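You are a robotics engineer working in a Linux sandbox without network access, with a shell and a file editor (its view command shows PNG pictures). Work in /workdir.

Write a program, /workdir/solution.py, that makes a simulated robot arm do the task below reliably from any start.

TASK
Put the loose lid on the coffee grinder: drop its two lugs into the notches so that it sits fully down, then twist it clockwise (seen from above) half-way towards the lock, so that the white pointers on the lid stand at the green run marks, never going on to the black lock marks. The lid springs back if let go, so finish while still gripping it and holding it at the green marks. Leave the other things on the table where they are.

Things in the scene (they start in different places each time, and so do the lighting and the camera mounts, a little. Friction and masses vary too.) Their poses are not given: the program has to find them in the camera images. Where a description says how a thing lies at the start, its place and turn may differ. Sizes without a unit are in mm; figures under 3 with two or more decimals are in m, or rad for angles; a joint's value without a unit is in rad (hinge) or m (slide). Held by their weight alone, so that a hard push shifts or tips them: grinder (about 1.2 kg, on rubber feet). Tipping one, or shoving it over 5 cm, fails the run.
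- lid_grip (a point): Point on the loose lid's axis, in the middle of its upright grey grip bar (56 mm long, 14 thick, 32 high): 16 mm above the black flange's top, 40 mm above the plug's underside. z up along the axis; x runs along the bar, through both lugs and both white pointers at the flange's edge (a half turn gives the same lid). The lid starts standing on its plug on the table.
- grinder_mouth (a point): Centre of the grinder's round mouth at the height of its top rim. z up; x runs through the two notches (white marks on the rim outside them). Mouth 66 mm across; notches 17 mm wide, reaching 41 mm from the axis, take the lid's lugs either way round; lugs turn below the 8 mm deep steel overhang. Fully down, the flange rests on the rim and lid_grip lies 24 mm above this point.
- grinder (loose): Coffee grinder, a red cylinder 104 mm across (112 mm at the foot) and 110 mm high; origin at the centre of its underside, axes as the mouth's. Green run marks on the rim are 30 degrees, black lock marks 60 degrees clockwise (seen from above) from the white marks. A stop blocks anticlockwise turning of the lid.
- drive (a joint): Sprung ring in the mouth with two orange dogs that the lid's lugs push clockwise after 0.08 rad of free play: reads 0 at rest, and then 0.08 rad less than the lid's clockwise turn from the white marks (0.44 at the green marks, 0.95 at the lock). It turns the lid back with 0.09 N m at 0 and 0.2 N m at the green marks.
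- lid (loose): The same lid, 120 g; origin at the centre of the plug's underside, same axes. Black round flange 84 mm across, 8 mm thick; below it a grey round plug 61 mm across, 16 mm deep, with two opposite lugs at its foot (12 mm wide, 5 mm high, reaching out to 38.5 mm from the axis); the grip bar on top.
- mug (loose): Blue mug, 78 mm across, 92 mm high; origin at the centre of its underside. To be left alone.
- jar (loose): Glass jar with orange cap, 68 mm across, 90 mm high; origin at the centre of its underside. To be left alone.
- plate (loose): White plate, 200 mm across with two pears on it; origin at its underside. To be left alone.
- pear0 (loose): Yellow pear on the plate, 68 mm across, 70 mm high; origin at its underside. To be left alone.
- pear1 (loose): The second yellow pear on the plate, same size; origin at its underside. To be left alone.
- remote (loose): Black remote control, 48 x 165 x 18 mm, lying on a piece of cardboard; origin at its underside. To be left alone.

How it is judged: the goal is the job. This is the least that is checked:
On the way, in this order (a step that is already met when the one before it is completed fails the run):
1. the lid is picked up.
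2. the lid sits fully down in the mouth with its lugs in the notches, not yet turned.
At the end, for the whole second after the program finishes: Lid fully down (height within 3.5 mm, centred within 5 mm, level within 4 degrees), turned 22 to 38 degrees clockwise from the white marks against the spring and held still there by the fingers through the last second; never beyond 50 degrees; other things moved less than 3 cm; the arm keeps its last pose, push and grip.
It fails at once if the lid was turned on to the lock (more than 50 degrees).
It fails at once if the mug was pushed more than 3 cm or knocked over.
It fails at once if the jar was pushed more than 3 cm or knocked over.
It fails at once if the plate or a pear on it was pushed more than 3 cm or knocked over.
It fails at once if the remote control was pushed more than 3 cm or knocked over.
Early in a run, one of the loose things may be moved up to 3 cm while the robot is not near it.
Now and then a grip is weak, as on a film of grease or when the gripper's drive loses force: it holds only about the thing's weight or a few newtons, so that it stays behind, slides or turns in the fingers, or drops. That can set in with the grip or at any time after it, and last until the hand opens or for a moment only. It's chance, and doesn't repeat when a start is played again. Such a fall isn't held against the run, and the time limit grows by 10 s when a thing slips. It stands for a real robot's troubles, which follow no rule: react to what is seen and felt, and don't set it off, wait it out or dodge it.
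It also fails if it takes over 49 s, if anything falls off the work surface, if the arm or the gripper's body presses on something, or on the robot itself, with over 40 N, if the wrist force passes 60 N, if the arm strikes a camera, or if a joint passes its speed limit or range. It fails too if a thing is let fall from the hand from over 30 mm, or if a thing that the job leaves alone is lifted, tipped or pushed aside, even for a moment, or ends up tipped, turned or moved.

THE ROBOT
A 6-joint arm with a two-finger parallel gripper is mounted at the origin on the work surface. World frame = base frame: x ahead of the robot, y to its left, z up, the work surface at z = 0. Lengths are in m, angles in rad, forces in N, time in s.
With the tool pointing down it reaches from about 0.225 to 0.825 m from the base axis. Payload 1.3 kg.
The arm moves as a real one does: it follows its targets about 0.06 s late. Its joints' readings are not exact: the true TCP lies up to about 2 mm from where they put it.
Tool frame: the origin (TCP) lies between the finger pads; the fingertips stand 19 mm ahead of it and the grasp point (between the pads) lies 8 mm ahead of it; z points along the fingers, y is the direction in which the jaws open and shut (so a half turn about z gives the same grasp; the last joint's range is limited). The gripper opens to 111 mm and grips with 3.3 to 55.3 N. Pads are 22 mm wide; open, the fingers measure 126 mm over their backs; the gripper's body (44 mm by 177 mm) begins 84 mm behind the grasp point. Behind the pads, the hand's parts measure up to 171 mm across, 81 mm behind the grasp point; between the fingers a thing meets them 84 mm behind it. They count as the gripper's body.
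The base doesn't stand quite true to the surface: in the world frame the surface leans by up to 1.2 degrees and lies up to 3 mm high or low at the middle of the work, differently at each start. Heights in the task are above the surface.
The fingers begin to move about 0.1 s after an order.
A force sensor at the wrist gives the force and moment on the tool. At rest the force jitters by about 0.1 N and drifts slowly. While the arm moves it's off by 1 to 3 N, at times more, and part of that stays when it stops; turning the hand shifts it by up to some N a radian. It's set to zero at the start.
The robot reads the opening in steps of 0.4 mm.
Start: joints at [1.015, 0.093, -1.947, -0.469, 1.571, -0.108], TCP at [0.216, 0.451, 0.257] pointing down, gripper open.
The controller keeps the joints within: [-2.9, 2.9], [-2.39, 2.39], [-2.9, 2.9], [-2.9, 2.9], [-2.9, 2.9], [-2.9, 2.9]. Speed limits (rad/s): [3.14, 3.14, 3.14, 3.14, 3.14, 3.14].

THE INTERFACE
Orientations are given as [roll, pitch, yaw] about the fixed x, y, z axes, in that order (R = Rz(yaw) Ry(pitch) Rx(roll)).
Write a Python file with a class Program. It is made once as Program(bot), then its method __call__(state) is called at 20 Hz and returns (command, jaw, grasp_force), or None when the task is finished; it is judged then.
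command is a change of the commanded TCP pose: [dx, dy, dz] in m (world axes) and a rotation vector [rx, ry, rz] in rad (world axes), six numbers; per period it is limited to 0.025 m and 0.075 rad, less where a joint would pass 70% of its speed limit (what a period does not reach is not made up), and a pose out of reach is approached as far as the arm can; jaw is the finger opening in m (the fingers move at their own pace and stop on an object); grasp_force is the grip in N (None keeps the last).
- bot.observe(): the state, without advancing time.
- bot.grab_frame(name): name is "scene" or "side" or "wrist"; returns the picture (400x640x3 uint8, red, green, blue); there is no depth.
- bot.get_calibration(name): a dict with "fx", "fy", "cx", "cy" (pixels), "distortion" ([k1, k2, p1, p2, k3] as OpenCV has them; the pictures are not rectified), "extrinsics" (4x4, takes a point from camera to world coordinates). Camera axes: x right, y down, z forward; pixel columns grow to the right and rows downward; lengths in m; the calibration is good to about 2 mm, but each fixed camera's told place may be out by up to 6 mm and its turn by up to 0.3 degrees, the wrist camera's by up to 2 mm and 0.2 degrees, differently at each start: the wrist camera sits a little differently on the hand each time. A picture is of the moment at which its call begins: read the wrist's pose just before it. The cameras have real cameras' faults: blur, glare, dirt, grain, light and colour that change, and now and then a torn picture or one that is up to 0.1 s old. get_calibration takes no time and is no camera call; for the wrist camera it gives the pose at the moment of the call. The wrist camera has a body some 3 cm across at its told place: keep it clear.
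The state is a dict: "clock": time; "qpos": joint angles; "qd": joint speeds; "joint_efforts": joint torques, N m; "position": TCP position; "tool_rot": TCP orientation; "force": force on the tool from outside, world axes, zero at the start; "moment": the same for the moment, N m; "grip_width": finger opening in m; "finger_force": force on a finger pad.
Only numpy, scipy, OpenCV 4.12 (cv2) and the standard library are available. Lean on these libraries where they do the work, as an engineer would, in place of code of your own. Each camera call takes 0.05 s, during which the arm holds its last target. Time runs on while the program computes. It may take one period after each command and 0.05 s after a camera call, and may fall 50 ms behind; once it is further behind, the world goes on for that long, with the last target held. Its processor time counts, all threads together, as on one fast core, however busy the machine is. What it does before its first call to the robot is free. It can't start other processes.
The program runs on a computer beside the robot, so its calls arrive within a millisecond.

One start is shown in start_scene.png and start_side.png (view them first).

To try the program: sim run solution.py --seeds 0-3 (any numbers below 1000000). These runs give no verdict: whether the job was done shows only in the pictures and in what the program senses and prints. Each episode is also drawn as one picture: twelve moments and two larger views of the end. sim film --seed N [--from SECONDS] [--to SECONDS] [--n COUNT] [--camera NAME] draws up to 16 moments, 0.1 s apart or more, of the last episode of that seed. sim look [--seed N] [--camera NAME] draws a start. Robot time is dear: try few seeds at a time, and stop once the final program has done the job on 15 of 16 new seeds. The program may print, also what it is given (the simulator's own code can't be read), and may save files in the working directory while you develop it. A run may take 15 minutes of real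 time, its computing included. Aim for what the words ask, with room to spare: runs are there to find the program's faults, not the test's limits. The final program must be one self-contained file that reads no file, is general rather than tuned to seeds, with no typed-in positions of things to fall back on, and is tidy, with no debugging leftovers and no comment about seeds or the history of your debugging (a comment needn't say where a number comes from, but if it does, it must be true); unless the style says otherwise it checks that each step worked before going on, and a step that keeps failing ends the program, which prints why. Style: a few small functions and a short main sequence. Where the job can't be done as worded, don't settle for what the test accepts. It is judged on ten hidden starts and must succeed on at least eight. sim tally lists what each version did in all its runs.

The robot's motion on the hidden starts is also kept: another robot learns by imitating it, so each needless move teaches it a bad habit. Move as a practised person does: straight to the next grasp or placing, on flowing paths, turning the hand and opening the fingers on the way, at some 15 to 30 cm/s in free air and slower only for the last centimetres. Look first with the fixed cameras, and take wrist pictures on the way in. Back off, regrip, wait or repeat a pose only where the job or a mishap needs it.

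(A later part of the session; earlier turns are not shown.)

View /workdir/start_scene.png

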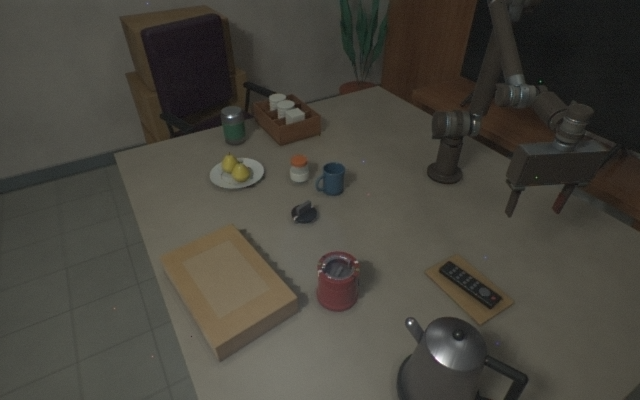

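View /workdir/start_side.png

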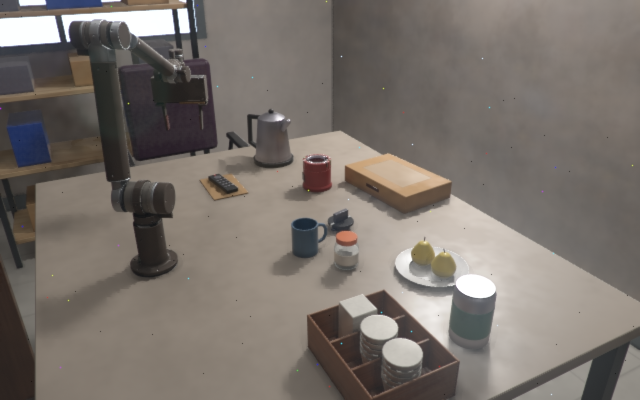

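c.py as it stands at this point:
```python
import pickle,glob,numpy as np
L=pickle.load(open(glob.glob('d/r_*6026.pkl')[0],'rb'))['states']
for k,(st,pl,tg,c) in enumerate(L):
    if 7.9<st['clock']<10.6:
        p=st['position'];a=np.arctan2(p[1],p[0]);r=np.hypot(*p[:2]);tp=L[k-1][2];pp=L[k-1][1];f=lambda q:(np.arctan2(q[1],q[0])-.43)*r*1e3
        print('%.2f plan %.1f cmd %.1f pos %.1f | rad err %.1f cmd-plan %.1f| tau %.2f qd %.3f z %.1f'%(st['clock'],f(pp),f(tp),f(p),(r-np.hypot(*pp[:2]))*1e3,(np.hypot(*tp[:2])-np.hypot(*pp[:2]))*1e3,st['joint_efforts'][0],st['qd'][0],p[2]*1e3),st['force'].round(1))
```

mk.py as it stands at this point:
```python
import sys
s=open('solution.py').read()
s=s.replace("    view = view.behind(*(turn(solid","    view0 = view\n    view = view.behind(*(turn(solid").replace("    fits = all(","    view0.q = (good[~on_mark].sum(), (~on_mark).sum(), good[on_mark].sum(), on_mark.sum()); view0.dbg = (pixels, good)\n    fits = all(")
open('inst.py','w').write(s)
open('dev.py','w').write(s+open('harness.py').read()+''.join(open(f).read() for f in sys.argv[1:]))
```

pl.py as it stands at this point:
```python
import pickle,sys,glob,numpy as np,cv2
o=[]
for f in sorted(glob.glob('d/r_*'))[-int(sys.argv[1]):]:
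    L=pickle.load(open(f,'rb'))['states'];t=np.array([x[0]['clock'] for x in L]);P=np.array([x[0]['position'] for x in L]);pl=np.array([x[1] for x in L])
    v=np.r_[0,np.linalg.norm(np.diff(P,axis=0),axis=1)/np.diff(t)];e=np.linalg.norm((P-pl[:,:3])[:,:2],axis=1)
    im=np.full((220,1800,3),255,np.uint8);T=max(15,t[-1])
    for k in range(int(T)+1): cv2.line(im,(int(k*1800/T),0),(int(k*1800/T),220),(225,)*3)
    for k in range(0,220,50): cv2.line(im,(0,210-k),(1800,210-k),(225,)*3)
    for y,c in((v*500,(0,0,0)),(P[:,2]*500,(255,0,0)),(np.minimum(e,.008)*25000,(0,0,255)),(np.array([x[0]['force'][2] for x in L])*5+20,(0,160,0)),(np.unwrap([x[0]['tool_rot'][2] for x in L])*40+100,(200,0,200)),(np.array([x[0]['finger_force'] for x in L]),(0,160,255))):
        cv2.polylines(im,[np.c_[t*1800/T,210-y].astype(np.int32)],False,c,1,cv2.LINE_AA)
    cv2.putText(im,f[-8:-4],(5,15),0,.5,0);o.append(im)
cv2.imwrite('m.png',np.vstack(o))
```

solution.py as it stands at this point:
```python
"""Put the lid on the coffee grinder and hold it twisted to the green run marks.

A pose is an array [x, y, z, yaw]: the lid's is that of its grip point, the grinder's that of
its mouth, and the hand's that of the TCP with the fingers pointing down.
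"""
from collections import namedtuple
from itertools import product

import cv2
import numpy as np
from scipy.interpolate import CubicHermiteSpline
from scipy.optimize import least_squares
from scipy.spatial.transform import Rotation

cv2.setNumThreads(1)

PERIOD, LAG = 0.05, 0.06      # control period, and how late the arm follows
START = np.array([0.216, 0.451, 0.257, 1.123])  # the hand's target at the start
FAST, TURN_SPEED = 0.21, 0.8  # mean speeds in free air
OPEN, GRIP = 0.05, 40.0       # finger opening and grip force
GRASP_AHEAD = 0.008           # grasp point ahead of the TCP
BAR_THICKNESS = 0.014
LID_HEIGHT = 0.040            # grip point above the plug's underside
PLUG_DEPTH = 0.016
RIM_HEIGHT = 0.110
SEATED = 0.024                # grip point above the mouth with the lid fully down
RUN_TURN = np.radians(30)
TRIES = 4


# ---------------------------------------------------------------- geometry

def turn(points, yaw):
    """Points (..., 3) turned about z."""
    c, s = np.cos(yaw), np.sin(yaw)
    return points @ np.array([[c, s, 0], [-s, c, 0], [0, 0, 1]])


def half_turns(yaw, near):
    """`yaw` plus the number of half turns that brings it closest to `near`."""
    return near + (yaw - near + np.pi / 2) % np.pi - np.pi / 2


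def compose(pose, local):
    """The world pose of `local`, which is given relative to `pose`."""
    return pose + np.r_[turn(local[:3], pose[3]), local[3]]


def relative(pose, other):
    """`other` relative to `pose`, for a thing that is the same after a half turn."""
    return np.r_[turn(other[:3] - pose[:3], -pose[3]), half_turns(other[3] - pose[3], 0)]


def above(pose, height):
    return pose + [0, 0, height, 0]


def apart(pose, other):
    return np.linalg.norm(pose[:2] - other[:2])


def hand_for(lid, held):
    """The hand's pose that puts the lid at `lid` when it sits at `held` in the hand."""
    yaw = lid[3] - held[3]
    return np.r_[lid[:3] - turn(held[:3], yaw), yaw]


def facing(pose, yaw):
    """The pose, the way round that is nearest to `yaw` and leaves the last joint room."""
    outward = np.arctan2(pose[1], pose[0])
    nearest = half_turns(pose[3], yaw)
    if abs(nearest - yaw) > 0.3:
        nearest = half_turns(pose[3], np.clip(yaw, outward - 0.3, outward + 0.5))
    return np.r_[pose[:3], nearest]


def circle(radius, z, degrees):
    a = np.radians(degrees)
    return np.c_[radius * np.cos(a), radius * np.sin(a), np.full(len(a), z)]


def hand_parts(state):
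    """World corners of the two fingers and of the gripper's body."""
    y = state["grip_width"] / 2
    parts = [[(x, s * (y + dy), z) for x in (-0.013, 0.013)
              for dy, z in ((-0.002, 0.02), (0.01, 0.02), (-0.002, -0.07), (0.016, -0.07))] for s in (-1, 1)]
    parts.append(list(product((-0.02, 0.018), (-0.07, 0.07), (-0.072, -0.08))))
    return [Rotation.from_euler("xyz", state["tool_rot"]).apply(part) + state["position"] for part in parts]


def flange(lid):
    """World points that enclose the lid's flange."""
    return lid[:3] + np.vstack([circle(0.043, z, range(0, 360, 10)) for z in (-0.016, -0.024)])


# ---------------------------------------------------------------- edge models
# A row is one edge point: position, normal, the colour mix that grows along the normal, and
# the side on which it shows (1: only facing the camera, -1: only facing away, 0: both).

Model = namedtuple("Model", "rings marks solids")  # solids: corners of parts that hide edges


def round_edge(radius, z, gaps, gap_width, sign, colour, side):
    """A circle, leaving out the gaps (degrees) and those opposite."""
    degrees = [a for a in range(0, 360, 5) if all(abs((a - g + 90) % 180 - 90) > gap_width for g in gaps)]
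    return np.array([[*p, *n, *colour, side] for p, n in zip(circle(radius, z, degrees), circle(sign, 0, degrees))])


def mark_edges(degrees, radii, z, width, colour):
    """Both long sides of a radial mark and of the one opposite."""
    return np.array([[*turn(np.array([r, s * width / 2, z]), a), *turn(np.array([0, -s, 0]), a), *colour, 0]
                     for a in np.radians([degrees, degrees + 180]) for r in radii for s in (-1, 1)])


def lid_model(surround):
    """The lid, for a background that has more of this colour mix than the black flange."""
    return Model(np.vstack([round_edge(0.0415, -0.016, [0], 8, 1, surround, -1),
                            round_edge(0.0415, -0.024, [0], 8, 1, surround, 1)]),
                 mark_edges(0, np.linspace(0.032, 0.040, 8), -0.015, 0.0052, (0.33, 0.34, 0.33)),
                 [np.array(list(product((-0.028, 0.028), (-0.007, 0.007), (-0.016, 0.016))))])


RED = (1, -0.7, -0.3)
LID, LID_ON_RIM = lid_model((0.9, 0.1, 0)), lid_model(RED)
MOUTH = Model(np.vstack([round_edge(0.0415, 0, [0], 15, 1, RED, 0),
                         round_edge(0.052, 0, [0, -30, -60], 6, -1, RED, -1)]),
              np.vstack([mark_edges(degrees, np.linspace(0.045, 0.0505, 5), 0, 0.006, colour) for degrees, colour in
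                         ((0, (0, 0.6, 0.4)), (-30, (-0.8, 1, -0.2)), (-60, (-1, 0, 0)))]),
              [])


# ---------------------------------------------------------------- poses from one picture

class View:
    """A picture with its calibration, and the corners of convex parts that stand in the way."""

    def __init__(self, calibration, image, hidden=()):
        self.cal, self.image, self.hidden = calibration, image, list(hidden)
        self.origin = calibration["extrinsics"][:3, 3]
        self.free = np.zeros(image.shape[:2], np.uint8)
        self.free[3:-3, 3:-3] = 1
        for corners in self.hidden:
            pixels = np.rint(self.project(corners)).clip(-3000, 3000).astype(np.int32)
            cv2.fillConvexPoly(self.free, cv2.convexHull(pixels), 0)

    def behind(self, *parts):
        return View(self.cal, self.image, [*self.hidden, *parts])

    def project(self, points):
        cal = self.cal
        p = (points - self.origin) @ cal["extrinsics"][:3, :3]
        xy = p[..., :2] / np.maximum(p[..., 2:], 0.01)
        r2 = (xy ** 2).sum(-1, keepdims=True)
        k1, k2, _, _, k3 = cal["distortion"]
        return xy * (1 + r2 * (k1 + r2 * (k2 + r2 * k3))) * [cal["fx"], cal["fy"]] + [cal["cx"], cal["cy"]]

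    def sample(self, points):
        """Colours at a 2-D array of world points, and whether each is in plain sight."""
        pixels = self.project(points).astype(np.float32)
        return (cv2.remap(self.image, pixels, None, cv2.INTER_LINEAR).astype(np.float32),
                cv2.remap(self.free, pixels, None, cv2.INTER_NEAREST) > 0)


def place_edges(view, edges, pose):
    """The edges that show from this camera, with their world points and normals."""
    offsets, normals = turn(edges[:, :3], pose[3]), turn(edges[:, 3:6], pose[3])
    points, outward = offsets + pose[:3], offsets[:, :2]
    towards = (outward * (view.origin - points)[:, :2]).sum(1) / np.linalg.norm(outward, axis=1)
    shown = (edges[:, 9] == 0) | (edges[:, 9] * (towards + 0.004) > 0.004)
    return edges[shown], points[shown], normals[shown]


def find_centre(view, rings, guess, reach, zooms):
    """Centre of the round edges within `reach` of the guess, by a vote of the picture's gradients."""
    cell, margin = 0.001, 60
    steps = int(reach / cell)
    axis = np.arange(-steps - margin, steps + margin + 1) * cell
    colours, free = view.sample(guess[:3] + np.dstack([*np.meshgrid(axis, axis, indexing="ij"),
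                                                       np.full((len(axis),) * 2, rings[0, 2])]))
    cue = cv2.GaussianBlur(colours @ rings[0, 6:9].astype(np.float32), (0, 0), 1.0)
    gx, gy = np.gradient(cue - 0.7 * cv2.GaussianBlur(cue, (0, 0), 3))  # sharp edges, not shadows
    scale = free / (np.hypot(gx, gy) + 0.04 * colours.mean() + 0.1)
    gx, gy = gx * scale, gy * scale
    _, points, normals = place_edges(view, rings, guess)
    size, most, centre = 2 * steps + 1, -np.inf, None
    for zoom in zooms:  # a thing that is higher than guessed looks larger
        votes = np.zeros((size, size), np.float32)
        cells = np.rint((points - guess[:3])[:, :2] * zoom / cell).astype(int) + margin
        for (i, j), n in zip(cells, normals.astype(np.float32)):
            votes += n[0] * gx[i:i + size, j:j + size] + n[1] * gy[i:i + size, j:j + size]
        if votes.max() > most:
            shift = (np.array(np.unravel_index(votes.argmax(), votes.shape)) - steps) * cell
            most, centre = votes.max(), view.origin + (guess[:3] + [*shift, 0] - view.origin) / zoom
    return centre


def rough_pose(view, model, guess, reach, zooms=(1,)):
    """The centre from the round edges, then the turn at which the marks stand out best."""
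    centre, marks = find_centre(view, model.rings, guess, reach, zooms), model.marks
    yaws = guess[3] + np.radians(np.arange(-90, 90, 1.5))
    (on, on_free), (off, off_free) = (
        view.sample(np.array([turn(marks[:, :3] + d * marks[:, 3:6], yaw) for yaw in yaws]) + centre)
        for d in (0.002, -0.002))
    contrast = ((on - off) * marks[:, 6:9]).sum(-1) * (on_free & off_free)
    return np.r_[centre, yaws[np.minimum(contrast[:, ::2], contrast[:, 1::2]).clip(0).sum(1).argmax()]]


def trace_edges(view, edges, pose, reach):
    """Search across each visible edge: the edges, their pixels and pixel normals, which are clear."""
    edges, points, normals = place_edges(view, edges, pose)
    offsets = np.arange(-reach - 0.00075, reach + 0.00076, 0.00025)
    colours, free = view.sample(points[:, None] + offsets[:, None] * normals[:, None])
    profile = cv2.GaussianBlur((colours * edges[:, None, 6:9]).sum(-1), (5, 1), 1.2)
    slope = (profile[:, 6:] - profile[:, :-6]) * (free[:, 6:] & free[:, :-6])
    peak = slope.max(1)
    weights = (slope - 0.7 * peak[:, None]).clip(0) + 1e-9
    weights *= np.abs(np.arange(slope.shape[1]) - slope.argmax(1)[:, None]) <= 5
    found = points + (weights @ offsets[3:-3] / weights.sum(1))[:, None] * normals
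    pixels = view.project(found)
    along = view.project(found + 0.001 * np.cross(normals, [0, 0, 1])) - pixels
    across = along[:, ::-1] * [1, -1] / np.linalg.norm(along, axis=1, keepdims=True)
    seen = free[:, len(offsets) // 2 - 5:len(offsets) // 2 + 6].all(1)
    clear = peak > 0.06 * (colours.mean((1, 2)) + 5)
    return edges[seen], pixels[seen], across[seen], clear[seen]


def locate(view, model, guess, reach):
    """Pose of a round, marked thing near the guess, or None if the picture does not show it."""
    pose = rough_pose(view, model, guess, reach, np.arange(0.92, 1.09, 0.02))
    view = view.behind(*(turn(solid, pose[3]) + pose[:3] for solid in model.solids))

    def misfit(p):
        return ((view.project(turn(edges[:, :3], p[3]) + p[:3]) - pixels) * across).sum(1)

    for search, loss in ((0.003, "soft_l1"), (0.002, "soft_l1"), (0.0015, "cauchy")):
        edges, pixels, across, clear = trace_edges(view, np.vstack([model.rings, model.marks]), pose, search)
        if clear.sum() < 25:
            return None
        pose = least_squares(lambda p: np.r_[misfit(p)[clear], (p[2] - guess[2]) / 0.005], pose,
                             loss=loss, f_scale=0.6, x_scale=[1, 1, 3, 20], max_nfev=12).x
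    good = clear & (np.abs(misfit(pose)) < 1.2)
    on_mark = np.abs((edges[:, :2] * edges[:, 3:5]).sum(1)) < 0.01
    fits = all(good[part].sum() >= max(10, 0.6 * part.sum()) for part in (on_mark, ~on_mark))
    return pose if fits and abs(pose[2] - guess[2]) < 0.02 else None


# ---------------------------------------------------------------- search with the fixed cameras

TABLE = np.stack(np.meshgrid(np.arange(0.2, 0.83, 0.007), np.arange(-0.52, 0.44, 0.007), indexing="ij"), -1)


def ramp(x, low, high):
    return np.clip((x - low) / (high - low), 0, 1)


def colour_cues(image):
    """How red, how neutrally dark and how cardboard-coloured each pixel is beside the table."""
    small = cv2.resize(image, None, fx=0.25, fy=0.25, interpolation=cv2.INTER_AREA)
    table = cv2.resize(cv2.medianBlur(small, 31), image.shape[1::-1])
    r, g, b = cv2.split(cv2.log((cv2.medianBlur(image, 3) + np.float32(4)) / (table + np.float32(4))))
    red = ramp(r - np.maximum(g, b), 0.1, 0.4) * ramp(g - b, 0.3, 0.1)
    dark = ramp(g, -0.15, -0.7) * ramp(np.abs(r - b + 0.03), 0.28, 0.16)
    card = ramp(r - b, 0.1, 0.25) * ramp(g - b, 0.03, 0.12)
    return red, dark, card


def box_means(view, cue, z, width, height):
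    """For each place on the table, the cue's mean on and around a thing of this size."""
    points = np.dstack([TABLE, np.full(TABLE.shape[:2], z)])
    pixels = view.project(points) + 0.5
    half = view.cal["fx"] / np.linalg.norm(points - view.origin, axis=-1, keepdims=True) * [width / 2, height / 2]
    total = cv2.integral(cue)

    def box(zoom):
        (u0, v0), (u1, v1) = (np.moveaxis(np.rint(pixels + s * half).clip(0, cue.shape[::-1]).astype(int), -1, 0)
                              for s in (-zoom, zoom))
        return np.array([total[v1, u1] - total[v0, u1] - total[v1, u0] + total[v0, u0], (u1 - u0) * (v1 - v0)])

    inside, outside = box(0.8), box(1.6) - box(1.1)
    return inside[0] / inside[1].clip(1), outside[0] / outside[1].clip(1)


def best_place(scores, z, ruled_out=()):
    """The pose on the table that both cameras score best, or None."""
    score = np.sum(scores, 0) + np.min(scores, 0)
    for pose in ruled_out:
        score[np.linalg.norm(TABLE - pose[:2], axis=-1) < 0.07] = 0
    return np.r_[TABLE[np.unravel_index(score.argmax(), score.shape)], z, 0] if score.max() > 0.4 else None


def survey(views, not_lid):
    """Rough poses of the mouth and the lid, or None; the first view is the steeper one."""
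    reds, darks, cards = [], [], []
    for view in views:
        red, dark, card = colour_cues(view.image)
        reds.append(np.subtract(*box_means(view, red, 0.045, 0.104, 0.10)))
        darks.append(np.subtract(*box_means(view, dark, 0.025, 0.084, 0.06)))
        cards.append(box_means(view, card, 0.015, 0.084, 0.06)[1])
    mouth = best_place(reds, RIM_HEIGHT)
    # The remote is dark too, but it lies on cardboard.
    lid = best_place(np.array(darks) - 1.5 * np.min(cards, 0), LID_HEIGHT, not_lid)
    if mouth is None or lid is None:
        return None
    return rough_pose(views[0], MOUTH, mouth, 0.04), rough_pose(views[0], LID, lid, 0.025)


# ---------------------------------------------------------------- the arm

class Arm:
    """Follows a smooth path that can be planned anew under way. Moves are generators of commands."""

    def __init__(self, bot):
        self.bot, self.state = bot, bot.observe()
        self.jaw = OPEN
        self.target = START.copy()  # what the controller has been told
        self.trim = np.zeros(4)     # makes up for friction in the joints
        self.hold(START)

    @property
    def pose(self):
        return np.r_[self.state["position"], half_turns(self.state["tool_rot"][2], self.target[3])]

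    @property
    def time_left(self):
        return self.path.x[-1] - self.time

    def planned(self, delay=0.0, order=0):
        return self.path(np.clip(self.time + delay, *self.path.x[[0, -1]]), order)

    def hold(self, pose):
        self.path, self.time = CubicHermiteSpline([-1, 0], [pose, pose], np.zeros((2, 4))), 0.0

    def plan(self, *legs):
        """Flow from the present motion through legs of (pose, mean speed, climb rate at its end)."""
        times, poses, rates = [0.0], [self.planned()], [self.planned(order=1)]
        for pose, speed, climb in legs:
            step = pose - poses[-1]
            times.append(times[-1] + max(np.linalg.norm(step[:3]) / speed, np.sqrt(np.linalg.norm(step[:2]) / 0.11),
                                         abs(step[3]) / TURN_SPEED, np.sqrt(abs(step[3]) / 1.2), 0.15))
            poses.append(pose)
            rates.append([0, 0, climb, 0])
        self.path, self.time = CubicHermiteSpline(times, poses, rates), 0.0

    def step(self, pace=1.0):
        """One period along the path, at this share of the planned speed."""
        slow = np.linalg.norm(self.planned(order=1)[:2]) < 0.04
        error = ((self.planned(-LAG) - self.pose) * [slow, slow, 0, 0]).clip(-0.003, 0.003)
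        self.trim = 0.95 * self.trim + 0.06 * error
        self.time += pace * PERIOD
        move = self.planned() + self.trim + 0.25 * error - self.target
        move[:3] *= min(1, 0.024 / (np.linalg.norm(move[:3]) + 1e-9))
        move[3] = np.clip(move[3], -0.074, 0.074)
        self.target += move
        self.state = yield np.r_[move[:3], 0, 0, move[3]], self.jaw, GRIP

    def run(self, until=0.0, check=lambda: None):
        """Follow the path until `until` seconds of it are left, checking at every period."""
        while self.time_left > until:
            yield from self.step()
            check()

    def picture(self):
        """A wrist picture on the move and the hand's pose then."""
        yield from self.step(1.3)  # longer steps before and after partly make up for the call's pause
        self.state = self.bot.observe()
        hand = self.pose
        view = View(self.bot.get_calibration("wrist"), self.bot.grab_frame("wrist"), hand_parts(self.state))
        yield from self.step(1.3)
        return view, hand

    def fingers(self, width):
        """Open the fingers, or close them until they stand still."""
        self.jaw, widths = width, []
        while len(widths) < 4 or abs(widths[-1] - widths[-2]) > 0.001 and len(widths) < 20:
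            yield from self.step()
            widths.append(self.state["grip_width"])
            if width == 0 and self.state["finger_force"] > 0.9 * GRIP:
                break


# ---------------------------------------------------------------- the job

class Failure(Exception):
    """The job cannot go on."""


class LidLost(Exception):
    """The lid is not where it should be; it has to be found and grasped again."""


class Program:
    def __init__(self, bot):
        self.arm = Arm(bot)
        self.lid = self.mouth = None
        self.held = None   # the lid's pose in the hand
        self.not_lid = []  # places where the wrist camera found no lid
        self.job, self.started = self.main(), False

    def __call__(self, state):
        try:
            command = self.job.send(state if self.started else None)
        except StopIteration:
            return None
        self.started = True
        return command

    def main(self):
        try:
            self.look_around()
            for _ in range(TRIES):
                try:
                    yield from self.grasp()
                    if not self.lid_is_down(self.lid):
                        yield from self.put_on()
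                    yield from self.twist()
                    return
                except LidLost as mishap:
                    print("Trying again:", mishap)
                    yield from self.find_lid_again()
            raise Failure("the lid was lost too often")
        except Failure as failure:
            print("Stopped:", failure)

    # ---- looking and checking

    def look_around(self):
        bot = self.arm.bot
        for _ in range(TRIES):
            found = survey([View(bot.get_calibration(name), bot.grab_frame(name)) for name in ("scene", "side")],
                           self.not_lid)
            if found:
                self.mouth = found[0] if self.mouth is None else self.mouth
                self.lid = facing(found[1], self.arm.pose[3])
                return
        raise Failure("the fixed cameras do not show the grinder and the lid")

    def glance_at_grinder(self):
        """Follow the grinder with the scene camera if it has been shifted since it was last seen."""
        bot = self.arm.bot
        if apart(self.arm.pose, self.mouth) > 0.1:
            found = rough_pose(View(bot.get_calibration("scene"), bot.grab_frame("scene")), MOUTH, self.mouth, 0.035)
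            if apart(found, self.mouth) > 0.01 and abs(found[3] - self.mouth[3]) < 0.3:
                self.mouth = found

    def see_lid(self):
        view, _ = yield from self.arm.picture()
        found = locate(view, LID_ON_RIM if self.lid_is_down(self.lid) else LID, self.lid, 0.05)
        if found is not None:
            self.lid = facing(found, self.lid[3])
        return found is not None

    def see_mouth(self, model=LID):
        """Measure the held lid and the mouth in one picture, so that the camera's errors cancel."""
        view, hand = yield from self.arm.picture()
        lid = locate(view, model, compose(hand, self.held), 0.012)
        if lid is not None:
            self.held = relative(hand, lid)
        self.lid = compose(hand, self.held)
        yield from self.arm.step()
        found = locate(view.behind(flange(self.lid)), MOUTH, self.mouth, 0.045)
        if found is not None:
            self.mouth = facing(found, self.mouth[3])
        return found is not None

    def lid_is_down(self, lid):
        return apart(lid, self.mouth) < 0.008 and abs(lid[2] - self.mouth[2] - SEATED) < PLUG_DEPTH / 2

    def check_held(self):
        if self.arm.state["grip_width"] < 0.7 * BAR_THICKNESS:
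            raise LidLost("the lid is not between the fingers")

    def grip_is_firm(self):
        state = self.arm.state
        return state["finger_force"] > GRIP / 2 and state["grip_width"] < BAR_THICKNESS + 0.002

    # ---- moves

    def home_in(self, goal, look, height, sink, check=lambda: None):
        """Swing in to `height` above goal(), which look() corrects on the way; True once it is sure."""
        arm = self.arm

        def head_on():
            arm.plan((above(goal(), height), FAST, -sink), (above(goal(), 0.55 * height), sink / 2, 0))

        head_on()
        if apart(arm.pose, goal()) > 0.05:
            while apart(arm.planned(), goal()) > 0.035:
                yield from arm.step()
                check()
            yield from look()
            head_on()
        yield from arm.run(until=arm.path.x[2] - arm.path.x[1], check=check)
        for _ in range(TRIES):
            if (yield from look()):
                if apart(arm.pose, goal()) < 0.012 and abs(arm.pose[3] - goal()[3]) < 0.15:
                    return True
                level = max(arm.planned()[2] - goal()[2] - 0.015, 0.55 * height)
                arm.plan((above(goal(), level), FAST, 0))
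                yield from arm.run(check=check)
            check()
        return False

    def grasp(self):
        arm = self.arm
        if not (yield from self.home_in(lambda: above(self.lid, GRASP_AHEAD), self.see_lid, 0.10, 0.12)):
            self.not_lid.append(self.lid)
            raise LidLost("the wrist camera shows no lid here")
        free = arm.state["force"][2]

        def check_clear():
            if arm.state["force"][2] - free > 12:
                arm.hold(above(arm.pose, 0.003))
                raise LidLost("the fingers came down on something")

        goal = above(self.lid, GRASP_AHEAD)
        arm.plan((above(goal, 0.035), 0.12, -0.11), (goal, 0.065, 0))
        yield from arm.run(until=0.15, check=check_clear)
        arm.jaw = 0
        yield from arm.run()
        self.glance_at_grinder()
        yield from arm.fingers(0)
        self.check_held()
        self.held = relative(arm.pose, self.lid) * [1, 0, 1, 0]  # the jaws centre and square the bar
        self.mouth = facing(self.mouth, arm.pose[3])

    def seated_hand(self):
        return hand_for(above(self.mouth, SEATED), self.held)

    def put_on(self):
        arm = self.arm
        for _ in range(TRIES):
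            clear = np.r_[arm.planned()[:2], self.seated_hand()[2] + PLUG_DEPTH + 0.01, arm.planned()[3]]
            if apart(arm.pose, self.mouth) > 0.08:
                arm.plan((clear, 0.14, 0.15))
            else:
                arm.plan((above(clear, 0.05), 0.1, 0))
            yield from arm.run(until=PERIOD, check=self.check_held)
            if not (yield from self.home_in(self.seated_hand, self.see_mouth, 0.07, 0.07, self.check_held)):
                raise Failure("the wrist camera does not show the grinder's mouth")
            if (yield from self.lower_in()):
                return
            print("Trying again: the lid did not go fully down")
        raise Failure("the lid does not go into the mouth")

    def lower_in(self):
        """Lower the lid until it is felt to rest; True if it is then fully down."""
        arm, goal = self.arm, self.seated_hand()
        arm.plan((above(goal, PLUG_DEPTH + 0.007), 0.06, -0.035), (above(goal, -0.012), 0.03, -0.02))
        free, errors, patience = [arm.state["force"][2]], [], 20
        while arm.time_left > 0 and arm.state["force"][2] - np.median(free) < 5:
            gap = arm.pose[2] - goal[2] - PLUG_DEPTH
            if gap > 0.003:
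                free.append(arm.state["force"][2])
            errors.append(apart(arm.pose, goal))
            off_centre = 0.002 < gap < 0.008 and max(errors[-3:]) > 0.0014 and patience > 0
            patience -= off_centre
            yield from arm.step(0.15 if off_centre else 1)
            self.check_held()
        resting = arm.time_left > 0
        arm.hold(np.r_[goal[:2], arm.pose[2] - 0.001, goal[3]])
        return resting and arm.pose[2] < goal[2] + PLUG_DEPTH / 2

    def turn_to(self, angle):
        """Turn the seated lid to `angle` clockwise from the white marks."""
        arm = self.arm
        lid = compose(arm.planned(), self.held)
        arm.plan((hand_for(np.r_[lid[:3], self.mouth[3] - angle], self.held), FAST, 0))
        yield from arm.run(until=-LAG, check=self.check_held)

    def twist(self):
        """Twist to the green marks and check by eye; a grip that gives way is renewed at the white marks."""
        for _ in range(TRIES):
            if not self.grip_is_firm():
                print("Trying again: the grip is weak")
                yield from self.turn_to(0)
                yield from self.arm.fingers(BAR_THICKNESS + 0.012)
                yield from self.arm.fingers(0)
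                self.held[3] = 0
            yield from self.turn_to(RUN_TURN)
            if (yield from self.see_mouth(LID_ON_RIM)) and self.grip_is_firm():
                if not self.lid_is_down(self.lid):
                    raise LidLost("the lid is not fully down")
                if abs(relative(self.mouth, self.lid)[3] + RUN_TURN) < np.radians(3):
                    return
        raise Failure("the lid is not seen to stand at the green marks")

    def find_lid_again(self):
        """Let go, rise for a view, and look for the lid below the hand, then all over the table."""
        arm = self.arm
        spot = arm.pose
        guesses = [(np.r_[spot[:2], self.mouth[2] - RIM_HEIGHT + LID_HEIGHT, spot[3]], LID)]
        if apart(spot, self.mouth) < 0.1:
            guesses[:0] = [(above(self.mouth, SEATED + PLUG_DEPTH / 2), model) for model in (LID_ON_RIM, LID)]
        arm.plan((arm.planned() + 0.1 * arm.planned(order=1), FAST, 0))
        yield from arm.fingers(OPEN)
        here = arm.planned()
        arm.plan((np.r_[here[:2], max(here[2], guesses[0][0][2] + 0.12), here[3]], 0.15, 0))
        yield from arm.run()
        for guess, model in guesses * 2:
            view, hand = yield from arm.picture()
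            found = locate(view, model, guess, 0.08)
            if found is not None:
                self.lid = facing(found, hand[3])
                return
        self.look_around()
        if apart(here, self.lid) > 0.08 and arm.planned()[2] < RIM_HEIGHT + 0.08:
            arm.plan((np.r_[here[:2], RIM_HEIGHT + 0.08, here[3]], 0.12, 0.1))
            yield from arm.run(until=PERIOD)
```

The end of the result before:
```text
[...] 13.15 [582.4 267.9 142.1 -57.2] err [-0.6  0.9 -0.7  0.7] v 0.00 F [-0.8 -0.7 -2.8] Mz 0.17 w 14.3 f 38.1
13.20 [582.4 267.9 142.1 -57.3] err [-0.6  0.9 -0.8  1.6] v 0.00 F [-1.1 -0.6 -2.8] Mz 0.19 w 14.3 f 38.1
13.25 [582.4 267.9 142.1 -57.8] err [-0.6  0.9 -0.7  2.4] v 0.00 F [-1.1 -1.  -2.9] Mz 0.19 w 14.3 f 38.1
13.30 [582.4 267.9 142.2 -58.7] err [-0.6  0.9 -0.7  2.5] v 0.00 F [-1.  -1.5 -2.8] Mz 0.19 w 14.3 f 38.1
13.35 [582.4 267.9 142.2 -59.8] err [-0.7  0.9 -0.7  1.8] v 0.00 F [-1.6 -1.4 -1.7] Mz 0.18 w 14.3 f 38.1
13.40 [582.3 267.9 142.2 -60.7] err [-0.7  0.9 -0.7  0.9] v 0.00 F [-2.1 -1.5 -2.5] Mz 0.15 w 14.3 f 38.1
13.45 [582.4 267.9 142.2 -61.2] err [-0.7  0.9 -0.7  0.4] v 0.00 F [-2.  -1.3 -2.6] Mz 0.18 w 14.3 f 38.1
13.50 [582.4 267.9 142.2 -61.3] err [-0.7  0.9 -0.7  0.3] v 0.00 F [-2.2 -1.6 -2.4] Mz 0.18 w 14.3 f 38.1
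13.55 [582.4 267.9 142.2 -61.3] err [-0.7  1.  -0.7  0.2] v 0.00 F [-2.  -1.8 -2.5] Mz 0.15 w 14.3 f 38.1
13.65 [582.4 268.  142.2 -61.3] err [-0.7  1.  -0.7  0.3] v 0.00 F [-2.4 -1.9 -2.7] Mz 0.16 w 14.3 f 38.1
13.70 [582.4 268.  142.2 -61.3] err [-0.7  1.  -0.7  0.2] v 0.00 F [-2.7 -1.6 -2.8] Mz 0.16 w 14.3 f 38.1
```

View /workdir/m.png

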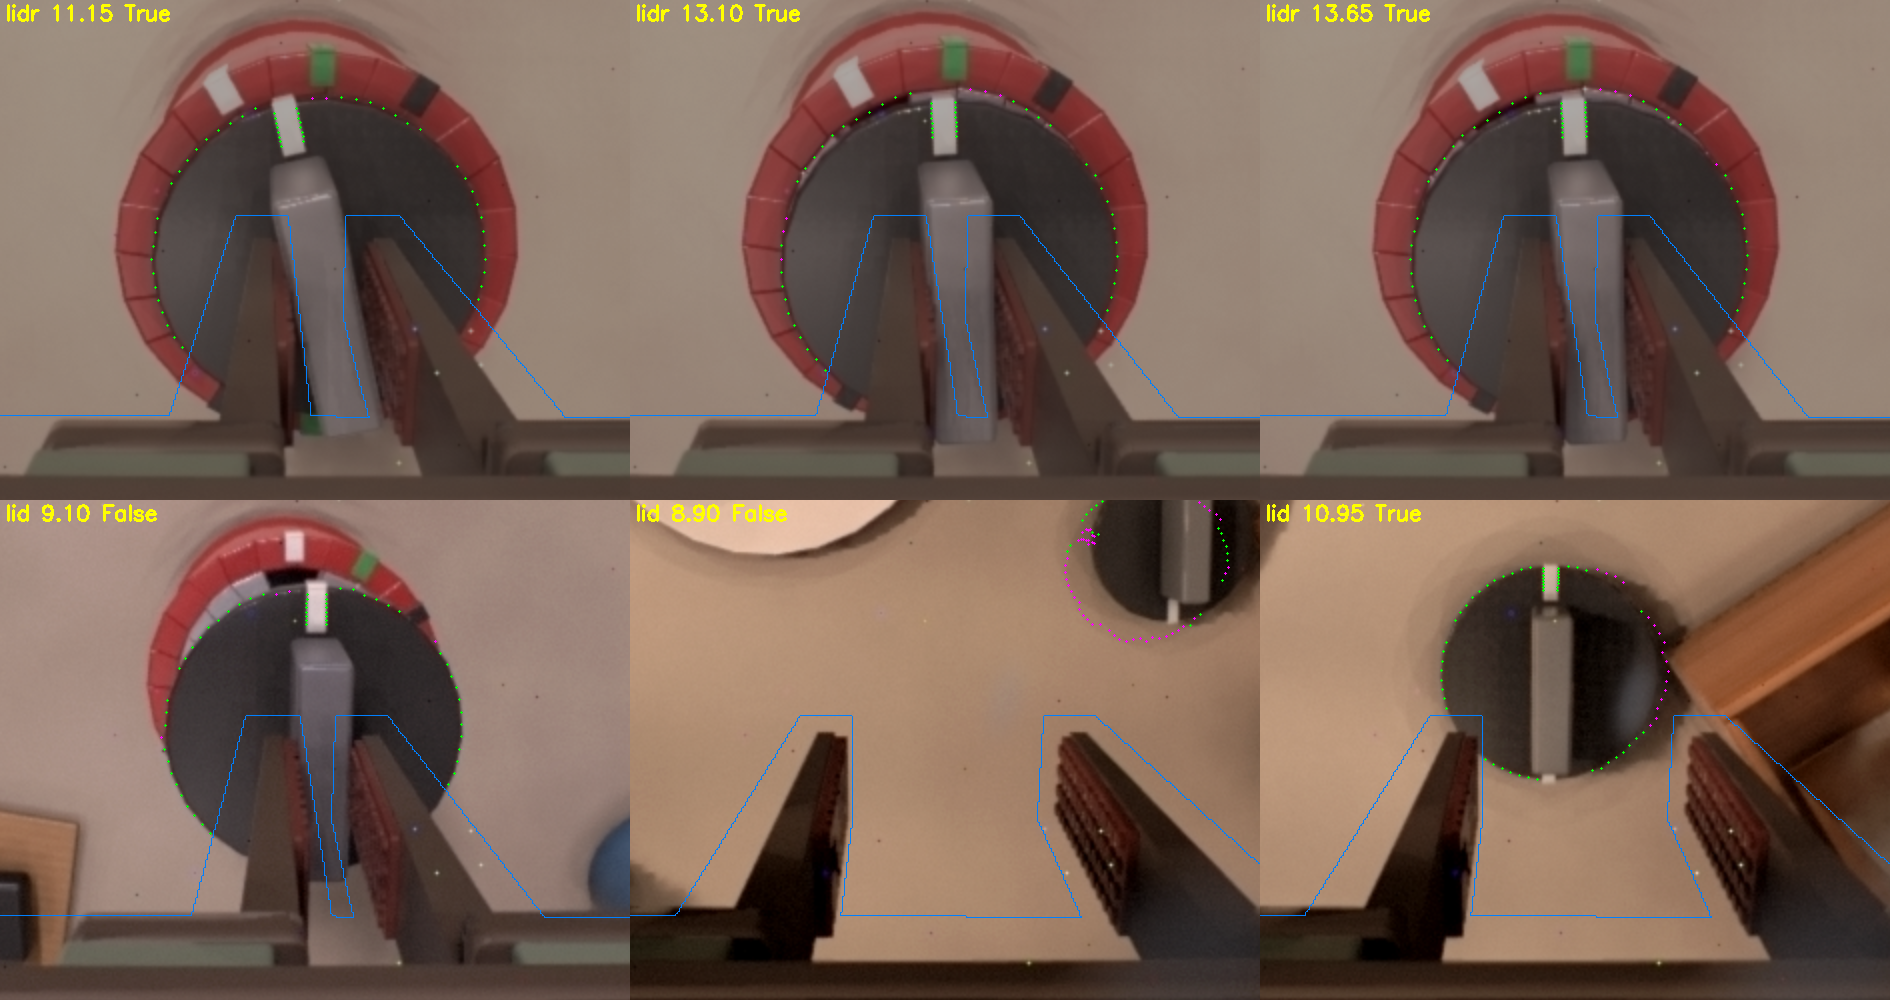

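```bash
cd /workdir; cat > c.py <<'E'
import pickle,glob,time
exec(open('inst.py').read())
np.set_printoptions(precision=0,suppress=True,linewidth=200)
Y=np.radians(np.arange(-90,90,4));marks=LID.marks[::1]
def sc(v,c,R,d=.002):
    off=np.array([(a,b,0) for a in np.arange(-R,R+1e-9,.003) for b in np.arange(-R,R+1e-9,.003)])
    s=[v.sample((np.array([turn(marks[:,:3]+k*marks[:,3:6],y) for y in Y])[None]+c+off[:,None,None]).reshape(-1,len(marks),3))[0].mean(-1) for k in(.0026,-d)]
    con=(s[0]-s[1])/ (np.mean(s[0])+5);m=np.minimum(con[:,::2],con[:,1::2]).clip(0).reshape(len(off),len(Y),2,-1).mean(-1)
    return m
E=[]
for f in sorted(glob.glob('d/r_*'))[4:]:
    L=pickle.load(open(f,'rb'));V=[View(c,i) for n,c,i in L['frames'][:2]];tr=[x[8] for x in L['fits'] if x[8] is not None][0]
    g,l=survey(V,[]);l2=rough_pose(V[1],LID,l,.012)
    r=[l[3]]
    for d in(.002,.004):
        a=sc(V[0],l[:3],.009,d);b=sc(V[1],l2[:3],.012,d)
        for F in(lambda m:m.sum(-1),lambda m:np.sqrt(m).sum(-1)):
            r+=[Y[F(a).max(0).argmax()],Y[(F(a).max(0)+F(b).max(0)).argmax()]]
    e=np.degrees(half_turns(np.array(r)-tr[3],0));E.append(e);print(round(tr[3]*57.3),(l-tr)[:2]*1e3,e)
print(np.abs(E).mean(0))
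E
python3 c.py
```

```text
-8 [11.  7.] [-2.  2.  2.  2.  2.  2.  2.  2.  2.]
65 [-6.  3.] [1. 1. 1. 1. 1. 1. 1. 1. 1.]
-19 [ 9. 12.] [-13.  -3.  -3.  -3.  -3.  -3.  -3.  -3.  -3.]
-16 [ 9. 19.] [8. 2. 2. 2. 2. 2. 2. 2. 2.]
-33 [0. 0.] [13.  3.  3.  3.  3.  3.  3.  3.  3.]
23 [-14.  18.] [-5. -1. -1. -1. -1. -1. -1. -1. -1.]
-7 [15. 11.] [-23. -23.  -3.  29.  -3.  -3.  -3.  29.  -3.]
35 [ 2. 18.] [-3.  7.  7.  7.  7.  7.  7. -1. -1.]
24 [5. 7.] [ 3. 14. 14. 14. 14. 14. 14. 14. 14.]
67 [14. -6.] [ 0.  3.  3. -1.  3. -1. -1. -5. -1.]
-34 [ 8. 37.] [28. 12. 12. 12. 12. 12. 12. 40. -0.]
42 [-9.  1.] [-1.  8. 12. 16. 16. 16. 16. 16. 16.]
-71 [17. -3.] [3. 1. 1. 1. 1. 1. 1. 1. 1.]
-41 [ 8. 14.] [38. 23. 19. 27. 19. 23. 19. 27. 19.]
89 [-4. 13.] [  3.  -7. -11. -15. -15. -11. -11. -15. -15.]
-40 [ 6. 15.] [-29. -18. -18. -18. -18. -26. -14. -18. -14.]
[11.  8.  7.  9.  7.  8.  7. 11.  6.]
```

```bash
cd /workdir; python3 - <<'E'
s=open('solution.py').read()
def rep(a,b,n=1):
    global s
    assert s.count(a)>=1,a
    s=s.replace(a,b)
a=s.index("def facing(");b=s.index("def circle(")
s=s[:a]+'''def facing(pose, yaw, slack=0.0):
    """The pose, the way round that is nearest to `yaw` and leaves the last joint room."""
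    outward = np.arctan2(pose[1], pose[0])
    return np.r_[pose[:3], half_turns(pose[3], np.clip(yaw, outward - 0.3 - slack, outward + 0.4 + slack))]


'''+s[b:]
rep("facing(found, self.lid[3])","facing(found, self.lid[3], slack=0.4)")
rep("facing(found, self.mouth[3])","facing(found, self.mouth[3], slack=0.4)")
rep("facing(found, hand[3])","facing(found, hand[3], slack=0.4)")
rep("        self.mouth = facing(self.mouth, arm.pose[3])\n","        self.mouth = facing(self.mouth, arm.pose[3], slack=0.4 if self.lid_is_down(self.lid) else 0)\n")
rep("GRASP_AHEAD = 0.008 ","PRESS = 7.0                   # push on the seated lid; it also keeps the grinder from turning\nGRASP_AHEAD = 0.008 ")
# arm: press
rep('''        self.trim = np.zeros(4)     # makes up for friction in the joints
''','''        self.trim = np.zeros(4)     # makes up for friction in the joints
        self.unloaded = 0.0         # the force sensor's vertical reading in free air
        self.pressing = False       # whether the height follows the force
''')
rep('''    @property
    def time_left(self):''','''    @property
    def push(self):
        return self.state["force"][2] - self.unloaded

    @property
    def time_left(self):''')
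rep('''        self.time += pace * PERIOD
''','''        if self.pressing:
            self.path.c[-1, :, 2] += np.clip(6e-5 * (self.push - PRESS), -0.0005, 0.0005)
        self.time += pace * PERIOD
''')
rep('''        free = arm.state["force"][2]

        def check_clear():
            if arm.state["force"][2] - free > 12:''','''        arm.unloaded = arm.state["force"][2]

        def check_clear():
            if arm.push > 12:''')
rep('''        yield from arm.fingers(0)
        self.check_held()
        self.held = relative(arm.pose, self.lid) * [1, 0, 1, 0]  # the jaws centre and square the bar
''','''        yield from arm.fingers(0)
        self.held = relative(arm.pose, self.lid) * [1, 0, 1, 0]  # the jaws centre and square the bar
        self.check_held()
        if not self.grip_is_firm():
            yield from self.regrip(goal)
''')
rep('''    def seated_hand(self):''','''    def regrip(self, hand):
        """Let go of the resting lid and take it anew with the hand at this pose."""
        print("Trying again: the grip is poor")
        arm = self.arm
        arm.pressing = False
        yield from arm.fingers(2 * BAR_THICKNESS)
        arm.plan((hand, 0.05, 0))
        yield from arm.run(until=0.1)
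        yield from arm.fingers(0)
        self.check_held()

    def seated_hand(self):''')
rep('''        lid = locate(view, model, compose(hand, self.held), 0.012)
        if lid is not None:
            self.held = relative(hand, lid)
''','''        for slid in (0, 0.018):
            lid = locate(view, model, above(compose(hand, self.held), -slid), 0.012)
            if lid is not None:
                self.held = relative(hand, lid)
                break
''')
rep('''        if self.arm.state["grip_width"] < 0.7 * BAR_THICKNESS:
            raise LidLost("the lid is not between the fingers")
''','''        if self.arm.state["grip_width"] < 0.7 * BAR_THICKNESS:
            raise LidLost("the lid is not between the fingers")
        if self.arm.state["finger_force"] > 1:
            self.lid = compose(self.arm.pose, self.held)
''')
a=s.index("    def lower_in(self)")
s=s[:a]+'''    def lower_in(self):
        """Lower the lid until it is felt to rest; True if it is then fully down."""
        arm, goal = self.arm, self.seated_hand()
        arm.plan((above(goal, PLUG_DEPTH + 0.007), 0.06, -0.035), (above(goal, -0.012), 0.03, -0.02))
        arm.unloaded = arm.state["force"][2]
        readings, errors, patience = [], [], 20
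        while arm.time_left > 0 and arm.push < 5:
            gap = arm.pose[2] - goal[2] - PLUG_DEPTH
            if gap > 0.003:
                readings.append(arm.state["force"][2])
                arm.unloaded = np.median(readings)
            errors.append(apart(arm.pose, goal))
            off_centre = 0.002 < gap < 0.008 and max(errors[-3:]) > 0.0014 and patience > 0
            patience -= off_centre
            yield from arm.step(0.15 if off_centre else 1)
            self.check_held()
        resting = arm.time_left > 0
        arm.hold(np.r_[goal[:2], arm.pose[2] - 0.001, goal[3]])
        return resting and arm.pose[2] < goal[2] + PLUG_DEPTH / 2

    def turn_to(self, angle):
        """Press the seated lid down and turn it to `angle` clockwise from the white marks."""
        arm = self.arm
        arm.pressing = True
        for _ in range(30):
            if arm.push > PRESS / 2:
                break
            yield from arm.step()
        else:
            raise LidLost("the lid is not felt to rest on the rim")
        lid = compose(arm.planned(), self.held)
        arm.plan((hand_for(np.r_[lid[:3], self.mouth[3] - angle], self.held), FAST, 0))
        yield from arm.run(until=-LAG, check=self.check_held)

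    def twist(self):
        """Twist to the green marks and check by eye; a poor grip is renewed at the white marks."""
        for _ in range(TRIES):
            if not self.grip_is_firm() or self.held[2] < -GRASP_AHEAD - 0.008:
                self.held[3] = 0
                yield from self.turn_to(0)
                self.held = np.array([0, self.held[1], -GRASP_AHEAD, 0])
                yield from self.regrip(self.seated_hand())
            yield from self.turn_to(RUN_TURN)
            if (yield from self.see_mouth(LID_ON_RIM)) and self.grip_is_firm():
                if not self.lid_is_down(self.lid):
                    raise LidLost("the lid is not fully down")
                if abs(relative(self.mouth, self.lid)[3] + RUN_TURN) < np.radians(3):
                    return
        raise Failure("the lid is not seen to stand at the green marks")

    def find_lid_again(self):
        """Let go, rise for a view, and look for the lid where it was last felt, then all over the table."""
        arm = self.arm
        guesses = [(np.r_[self.lid[:2], self.mouth[2] - RIM_HEIGHT + LID_HEIGHT, self.lid[3]], LID)]
        if apart(self.lid, self.mouth) < 0.1:
            guesses[:0] = [(above(self.mouth, SEATED + PLUG_DEPTH / 2), model) for model in (LID_ON_RIM, LID)]
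        arm.pressing = False
        arm.plan((arm.planned() + 0.1 * arm.planned(order=1), FAST, 0))
        yield from arm.fingers(OPEN)
        here = arm.planned()
        arm.plan((np.r_[here[:2], max(here[2], guesses[0][0][2] + 0.12), here[3]], 0.15, 0))
        yield from arm.run()
        for guess, model in guesses * 2:
            view, hand = yield from arm.picture()
            found = locate(view, model, guess, 0.08)
            if found is not None:
                self.lid = facing(found, hand[3], slack=0.4)
                return
        self.look_around()
        if apart(here, self.lid) > 0.08 and arm.planned()[2] < RIM_HEIGHT + 0.08:
            arm.plan((np.r_[here[:2], RIM_HEIGHT + 0.08, here[3]], 0.12, 0.1))
            yield from arm.run(until=PERIOD)
'''
open('solution.py','w').write(s)
E
cat >> f1.py <<'E'
_F0=FAULT
def FAULT(s,st,c):
    cmd,jaw,f=_F0(s,st,c)
    if LONG and 0<_F['n']<10: jaw=.03
    return cmd,jaw,f
E
t(){ printf "def KIND(s): return '$1'\nLONG=$3\n" > k.py; python3 mk.py f1.py k.py; cp dev.py dev_$1.py; sim run dev_$1.py --seeds $2; }
t over 22 0; t over 24 1; t twist 23 0; python3 pl.py 3
```

View /workdir/m.png

```text
seed 22: ran (16.85 s)
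  peaks (forces smoothed over 0.04 s; joint_speed as a share of its limit): {'wrist_N': 5.91, 'joint_speed': 0.57}
  printed:
    2.80 lid [530.  -84.   35.4  88.9] [53 53 16 16] hand [510.6 -60.5 180.2  90.4] held None
    3.45 lid [530.1 -83.4  37.   88.9] [56 56 16 16] hand [531.  -85.3 135.8  88.9] held None
    Trying again: the lid is not between the fingers
    6.15 lid [527.3 -82.1  36.8  88.7] [55 56 18 18] hand [530.5 -82.9 160.9  89. ] held [ 0.1 -0.  -8.9  0. ]
    6.50 lid [527.3 -82.2  36.5  88.5] [54 55 16 16] hand [527.9 -82.4 137.9  88.8] held [ 0.1 -0.  -8.9  0. ]
    10.10 lid [507.5 214.3 219.4  16.8] [36 41 16 16] hand [506.5 226.4 223.9  14.3] held [ 0.4 -0.  -8.9  0. ]
    10.15 mouth [515.  231.7 106.   10. ] [46 47 37 37] hand [509.3 227.1 222.5  12.8] held [-0.6 -0.5 -8.7 -0.2]
    10.50 lid [515.7 234.7 200.7  10.4] [41 42 16 16] hand [516.8 231.2 202.3   9.8] held [-0.6 -0.5 -8.7 -0.2]
    10.55 mouth [514.6 232.1 106.    9.6] [18 18 24 24] hand [518.5 229.  200.7   9.7] held [-0.2 -1.1 -8.8  0.1]
    INJECT over 10.85
    Trying again: the lid did not go fully down
    12.15 lid None [41 44 16 16] hand [517.4 234.6 209.9   9.3] held [-0.2 -1.1 -8.8  0.1]
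    12.15 lid [514.5 232.6 178.2   9.2] [41 44 16 16] hand [517.4 234.6 209.9   9.3] held [-0.2 -1.1 -8.8  0.1]
    12.20 mouth [514.8 232.1 107.    9.8] [22 23 27 27] hand [517.1 234.5 206.9   9.4] held [ -0.8  -1.1 -30.7  -0.1]
    Trying again: the grip is poor
    15.50 lidr [516.6 231.8 130.9 -18. ] [41 42 16 16] hand [515.7 233.7 140.3 -18.8] held [ 0.  -1.1 -8.   0. ]
    15.55 mouth [514.1 232.7 106.2   9.9] [32 32 24 24] hand [515.7 233.7 140.3 -18.9] held [ 1.5 -1.4 -9.4  0.9]
    d/r_1799215604203.pkl
seed 22 drawn, picture: /workdir/pics/film_43_22.png
1 run
seed 24: ran (14.65 s)
  peaks (forces smoothed over 0.04 s; joint_speed as a share of its limit): {'wrist_N': 9.85, 'joint_speed': 0.37}
  printed:
    2.70 lid [469.2 -83.3  38.  -38.5] [60 60 26 26] hand [461.2 -59.8 181.2 -49.1] held None
    3.30 lid [493.1 -85.3  38.8 -38.5] [53 57 20 20] hand [469.5 -83.2 139.7 -38.8] held None
    3.95 lid [492.5 -84.8  37.1 -38.5] [50 52 16 16] hand [493.  -85.4 116.4 -38.6] held None
    7.25 lid [521.4 140.7 219.3  -4.9] [42 43 16 16] hand [522.2 153.5 224.6  -3.1] held [-0.3 -0.  -9.4 -0. ]
    7.30 mouth [532.4 177.  113.8  -0.1] [52 55 40 40] hand [526.9 154.1 224.4  -2.4] held [-0.5  0.8 -9.1  0.1]
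    7.80 lid [537.  174.3 208.6  -0.2] [37 42 16 16] hand [536.1 173.5 211.9  -0.4] held [-0.5  0.8 -9.1  0.1]
    7.85 mouth [532.3 176.9 114.7   0.1] [16 16 19 19] hand [536.  173.9 209.4  -0.3] held [ 0.1  0.7 -9.1  0.1]
    INJECT over 8.15
    Trying again: the lid did not go fully down
    9.95 lid [529.5 178.8 199.6  -0.4] [33 41 16 16] hand [535.2 176.8 218.2   0.1] held [ 0.1  0.7 -9.1  0.1]
    10.00 mouth [531.9 176.9 113.4  -0.1] [29 30 30 30] hand [535.  176.4 215.6   0.1] held [ -3.    2.1 -16.7  -0.5]
    Trying again: the grip is poor
    13.30 lidr [533.6 175.7 136.4 -29.3] [42 44 16 16] hand [532.7 175.  147.5 -29.5] held [ 0.   2.1 -8.   0. ]
    13.35 mouth [532.2 176.8 112.8  -0.5] [29 32 27 27] hand [532.7 175.  147.5 -29.5] held [  0.4   1.1 -11.1   0.2]
    d/r_1799215631868.pkl
seed 24 drawn, picture: /workdir/pics/film_44_24.png
1 run
seed 23: ran (16.1 s)
  peaks (forces smoothed over 0.04 s; joint_speed as a share of its limit): {'wrist_N': 11.56, 'joint_speed': 0.41}
  printed:
    3.25 lid [ 471.9 -231.1   45.4  -40.5] [66 66 26 26] hand [ 462.7 -197.   187.8  -65.1] held None
    4.05 lid [ 472.1 -232.1   45.2  -40.2] [57 57 16 16] hand [ 470.9 -233.5  143.7  -40.5] held None
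    8.30 lid [570.8 239.9 223.4 -27.8] [40 43 16 16] hand [572.7 254.2 228.2 -27. ] held [ 0.1 -0.  -8.8  0. ]
    8.35 mouth [582.3 266.3 110.2 -27.3] [44 45 30 30] hand [575.9 260.1 227.4 -26.8] held [-0.1 -1.2 -9.3 -0.2]
    8.80 lid [586.  266.5 204.7 -27.4] [41 42 16 16] hand [586.7 264.7 208.9 -27.3] held [-0.1 -1.2 -9.3 -0.2]
    8.85 mouth [582.4 266.4 111.7 -27.5] [14 14 23 23] hand [587.2 262.8 206.2 -27.5] held [ 0.2 -0.9 -9.5 -0.3]
    INJECT twist 10.25
    11.15 lidr [582.5 267.3 134.7 -43.3] [39 40 16 16] hand [583.9 267.1 143.4 -56.9] held [ 0.2 -0.9 -9.5 -0.3]
    11.20 mouth [582.7 267.2 111.4 -27.4] [30 30 30 30] hand [583.8 267.1 143.4 -57. ] held [-0.9 -1.  -8.7 13.5]
    Trying again: the grip is poor
    14.75 lidr [583.8 265.9 134.8 -56.3] [41 42 16 16] hand [584.7 266.4 139.6 -56.3] held [ 0. -1. -8.  0.]
    14.80 mouth [582.7 267.2 111.2 -27.4] [32 32 30 30] hand [584.7 266.4 139.5 -56.3] held [-0.1 -1.1 -4.7  0. ]
    d/r_1799215658138.pkl
seed 23 drawn, picture: /workdir/pics/film_45_23.png
1 run
```

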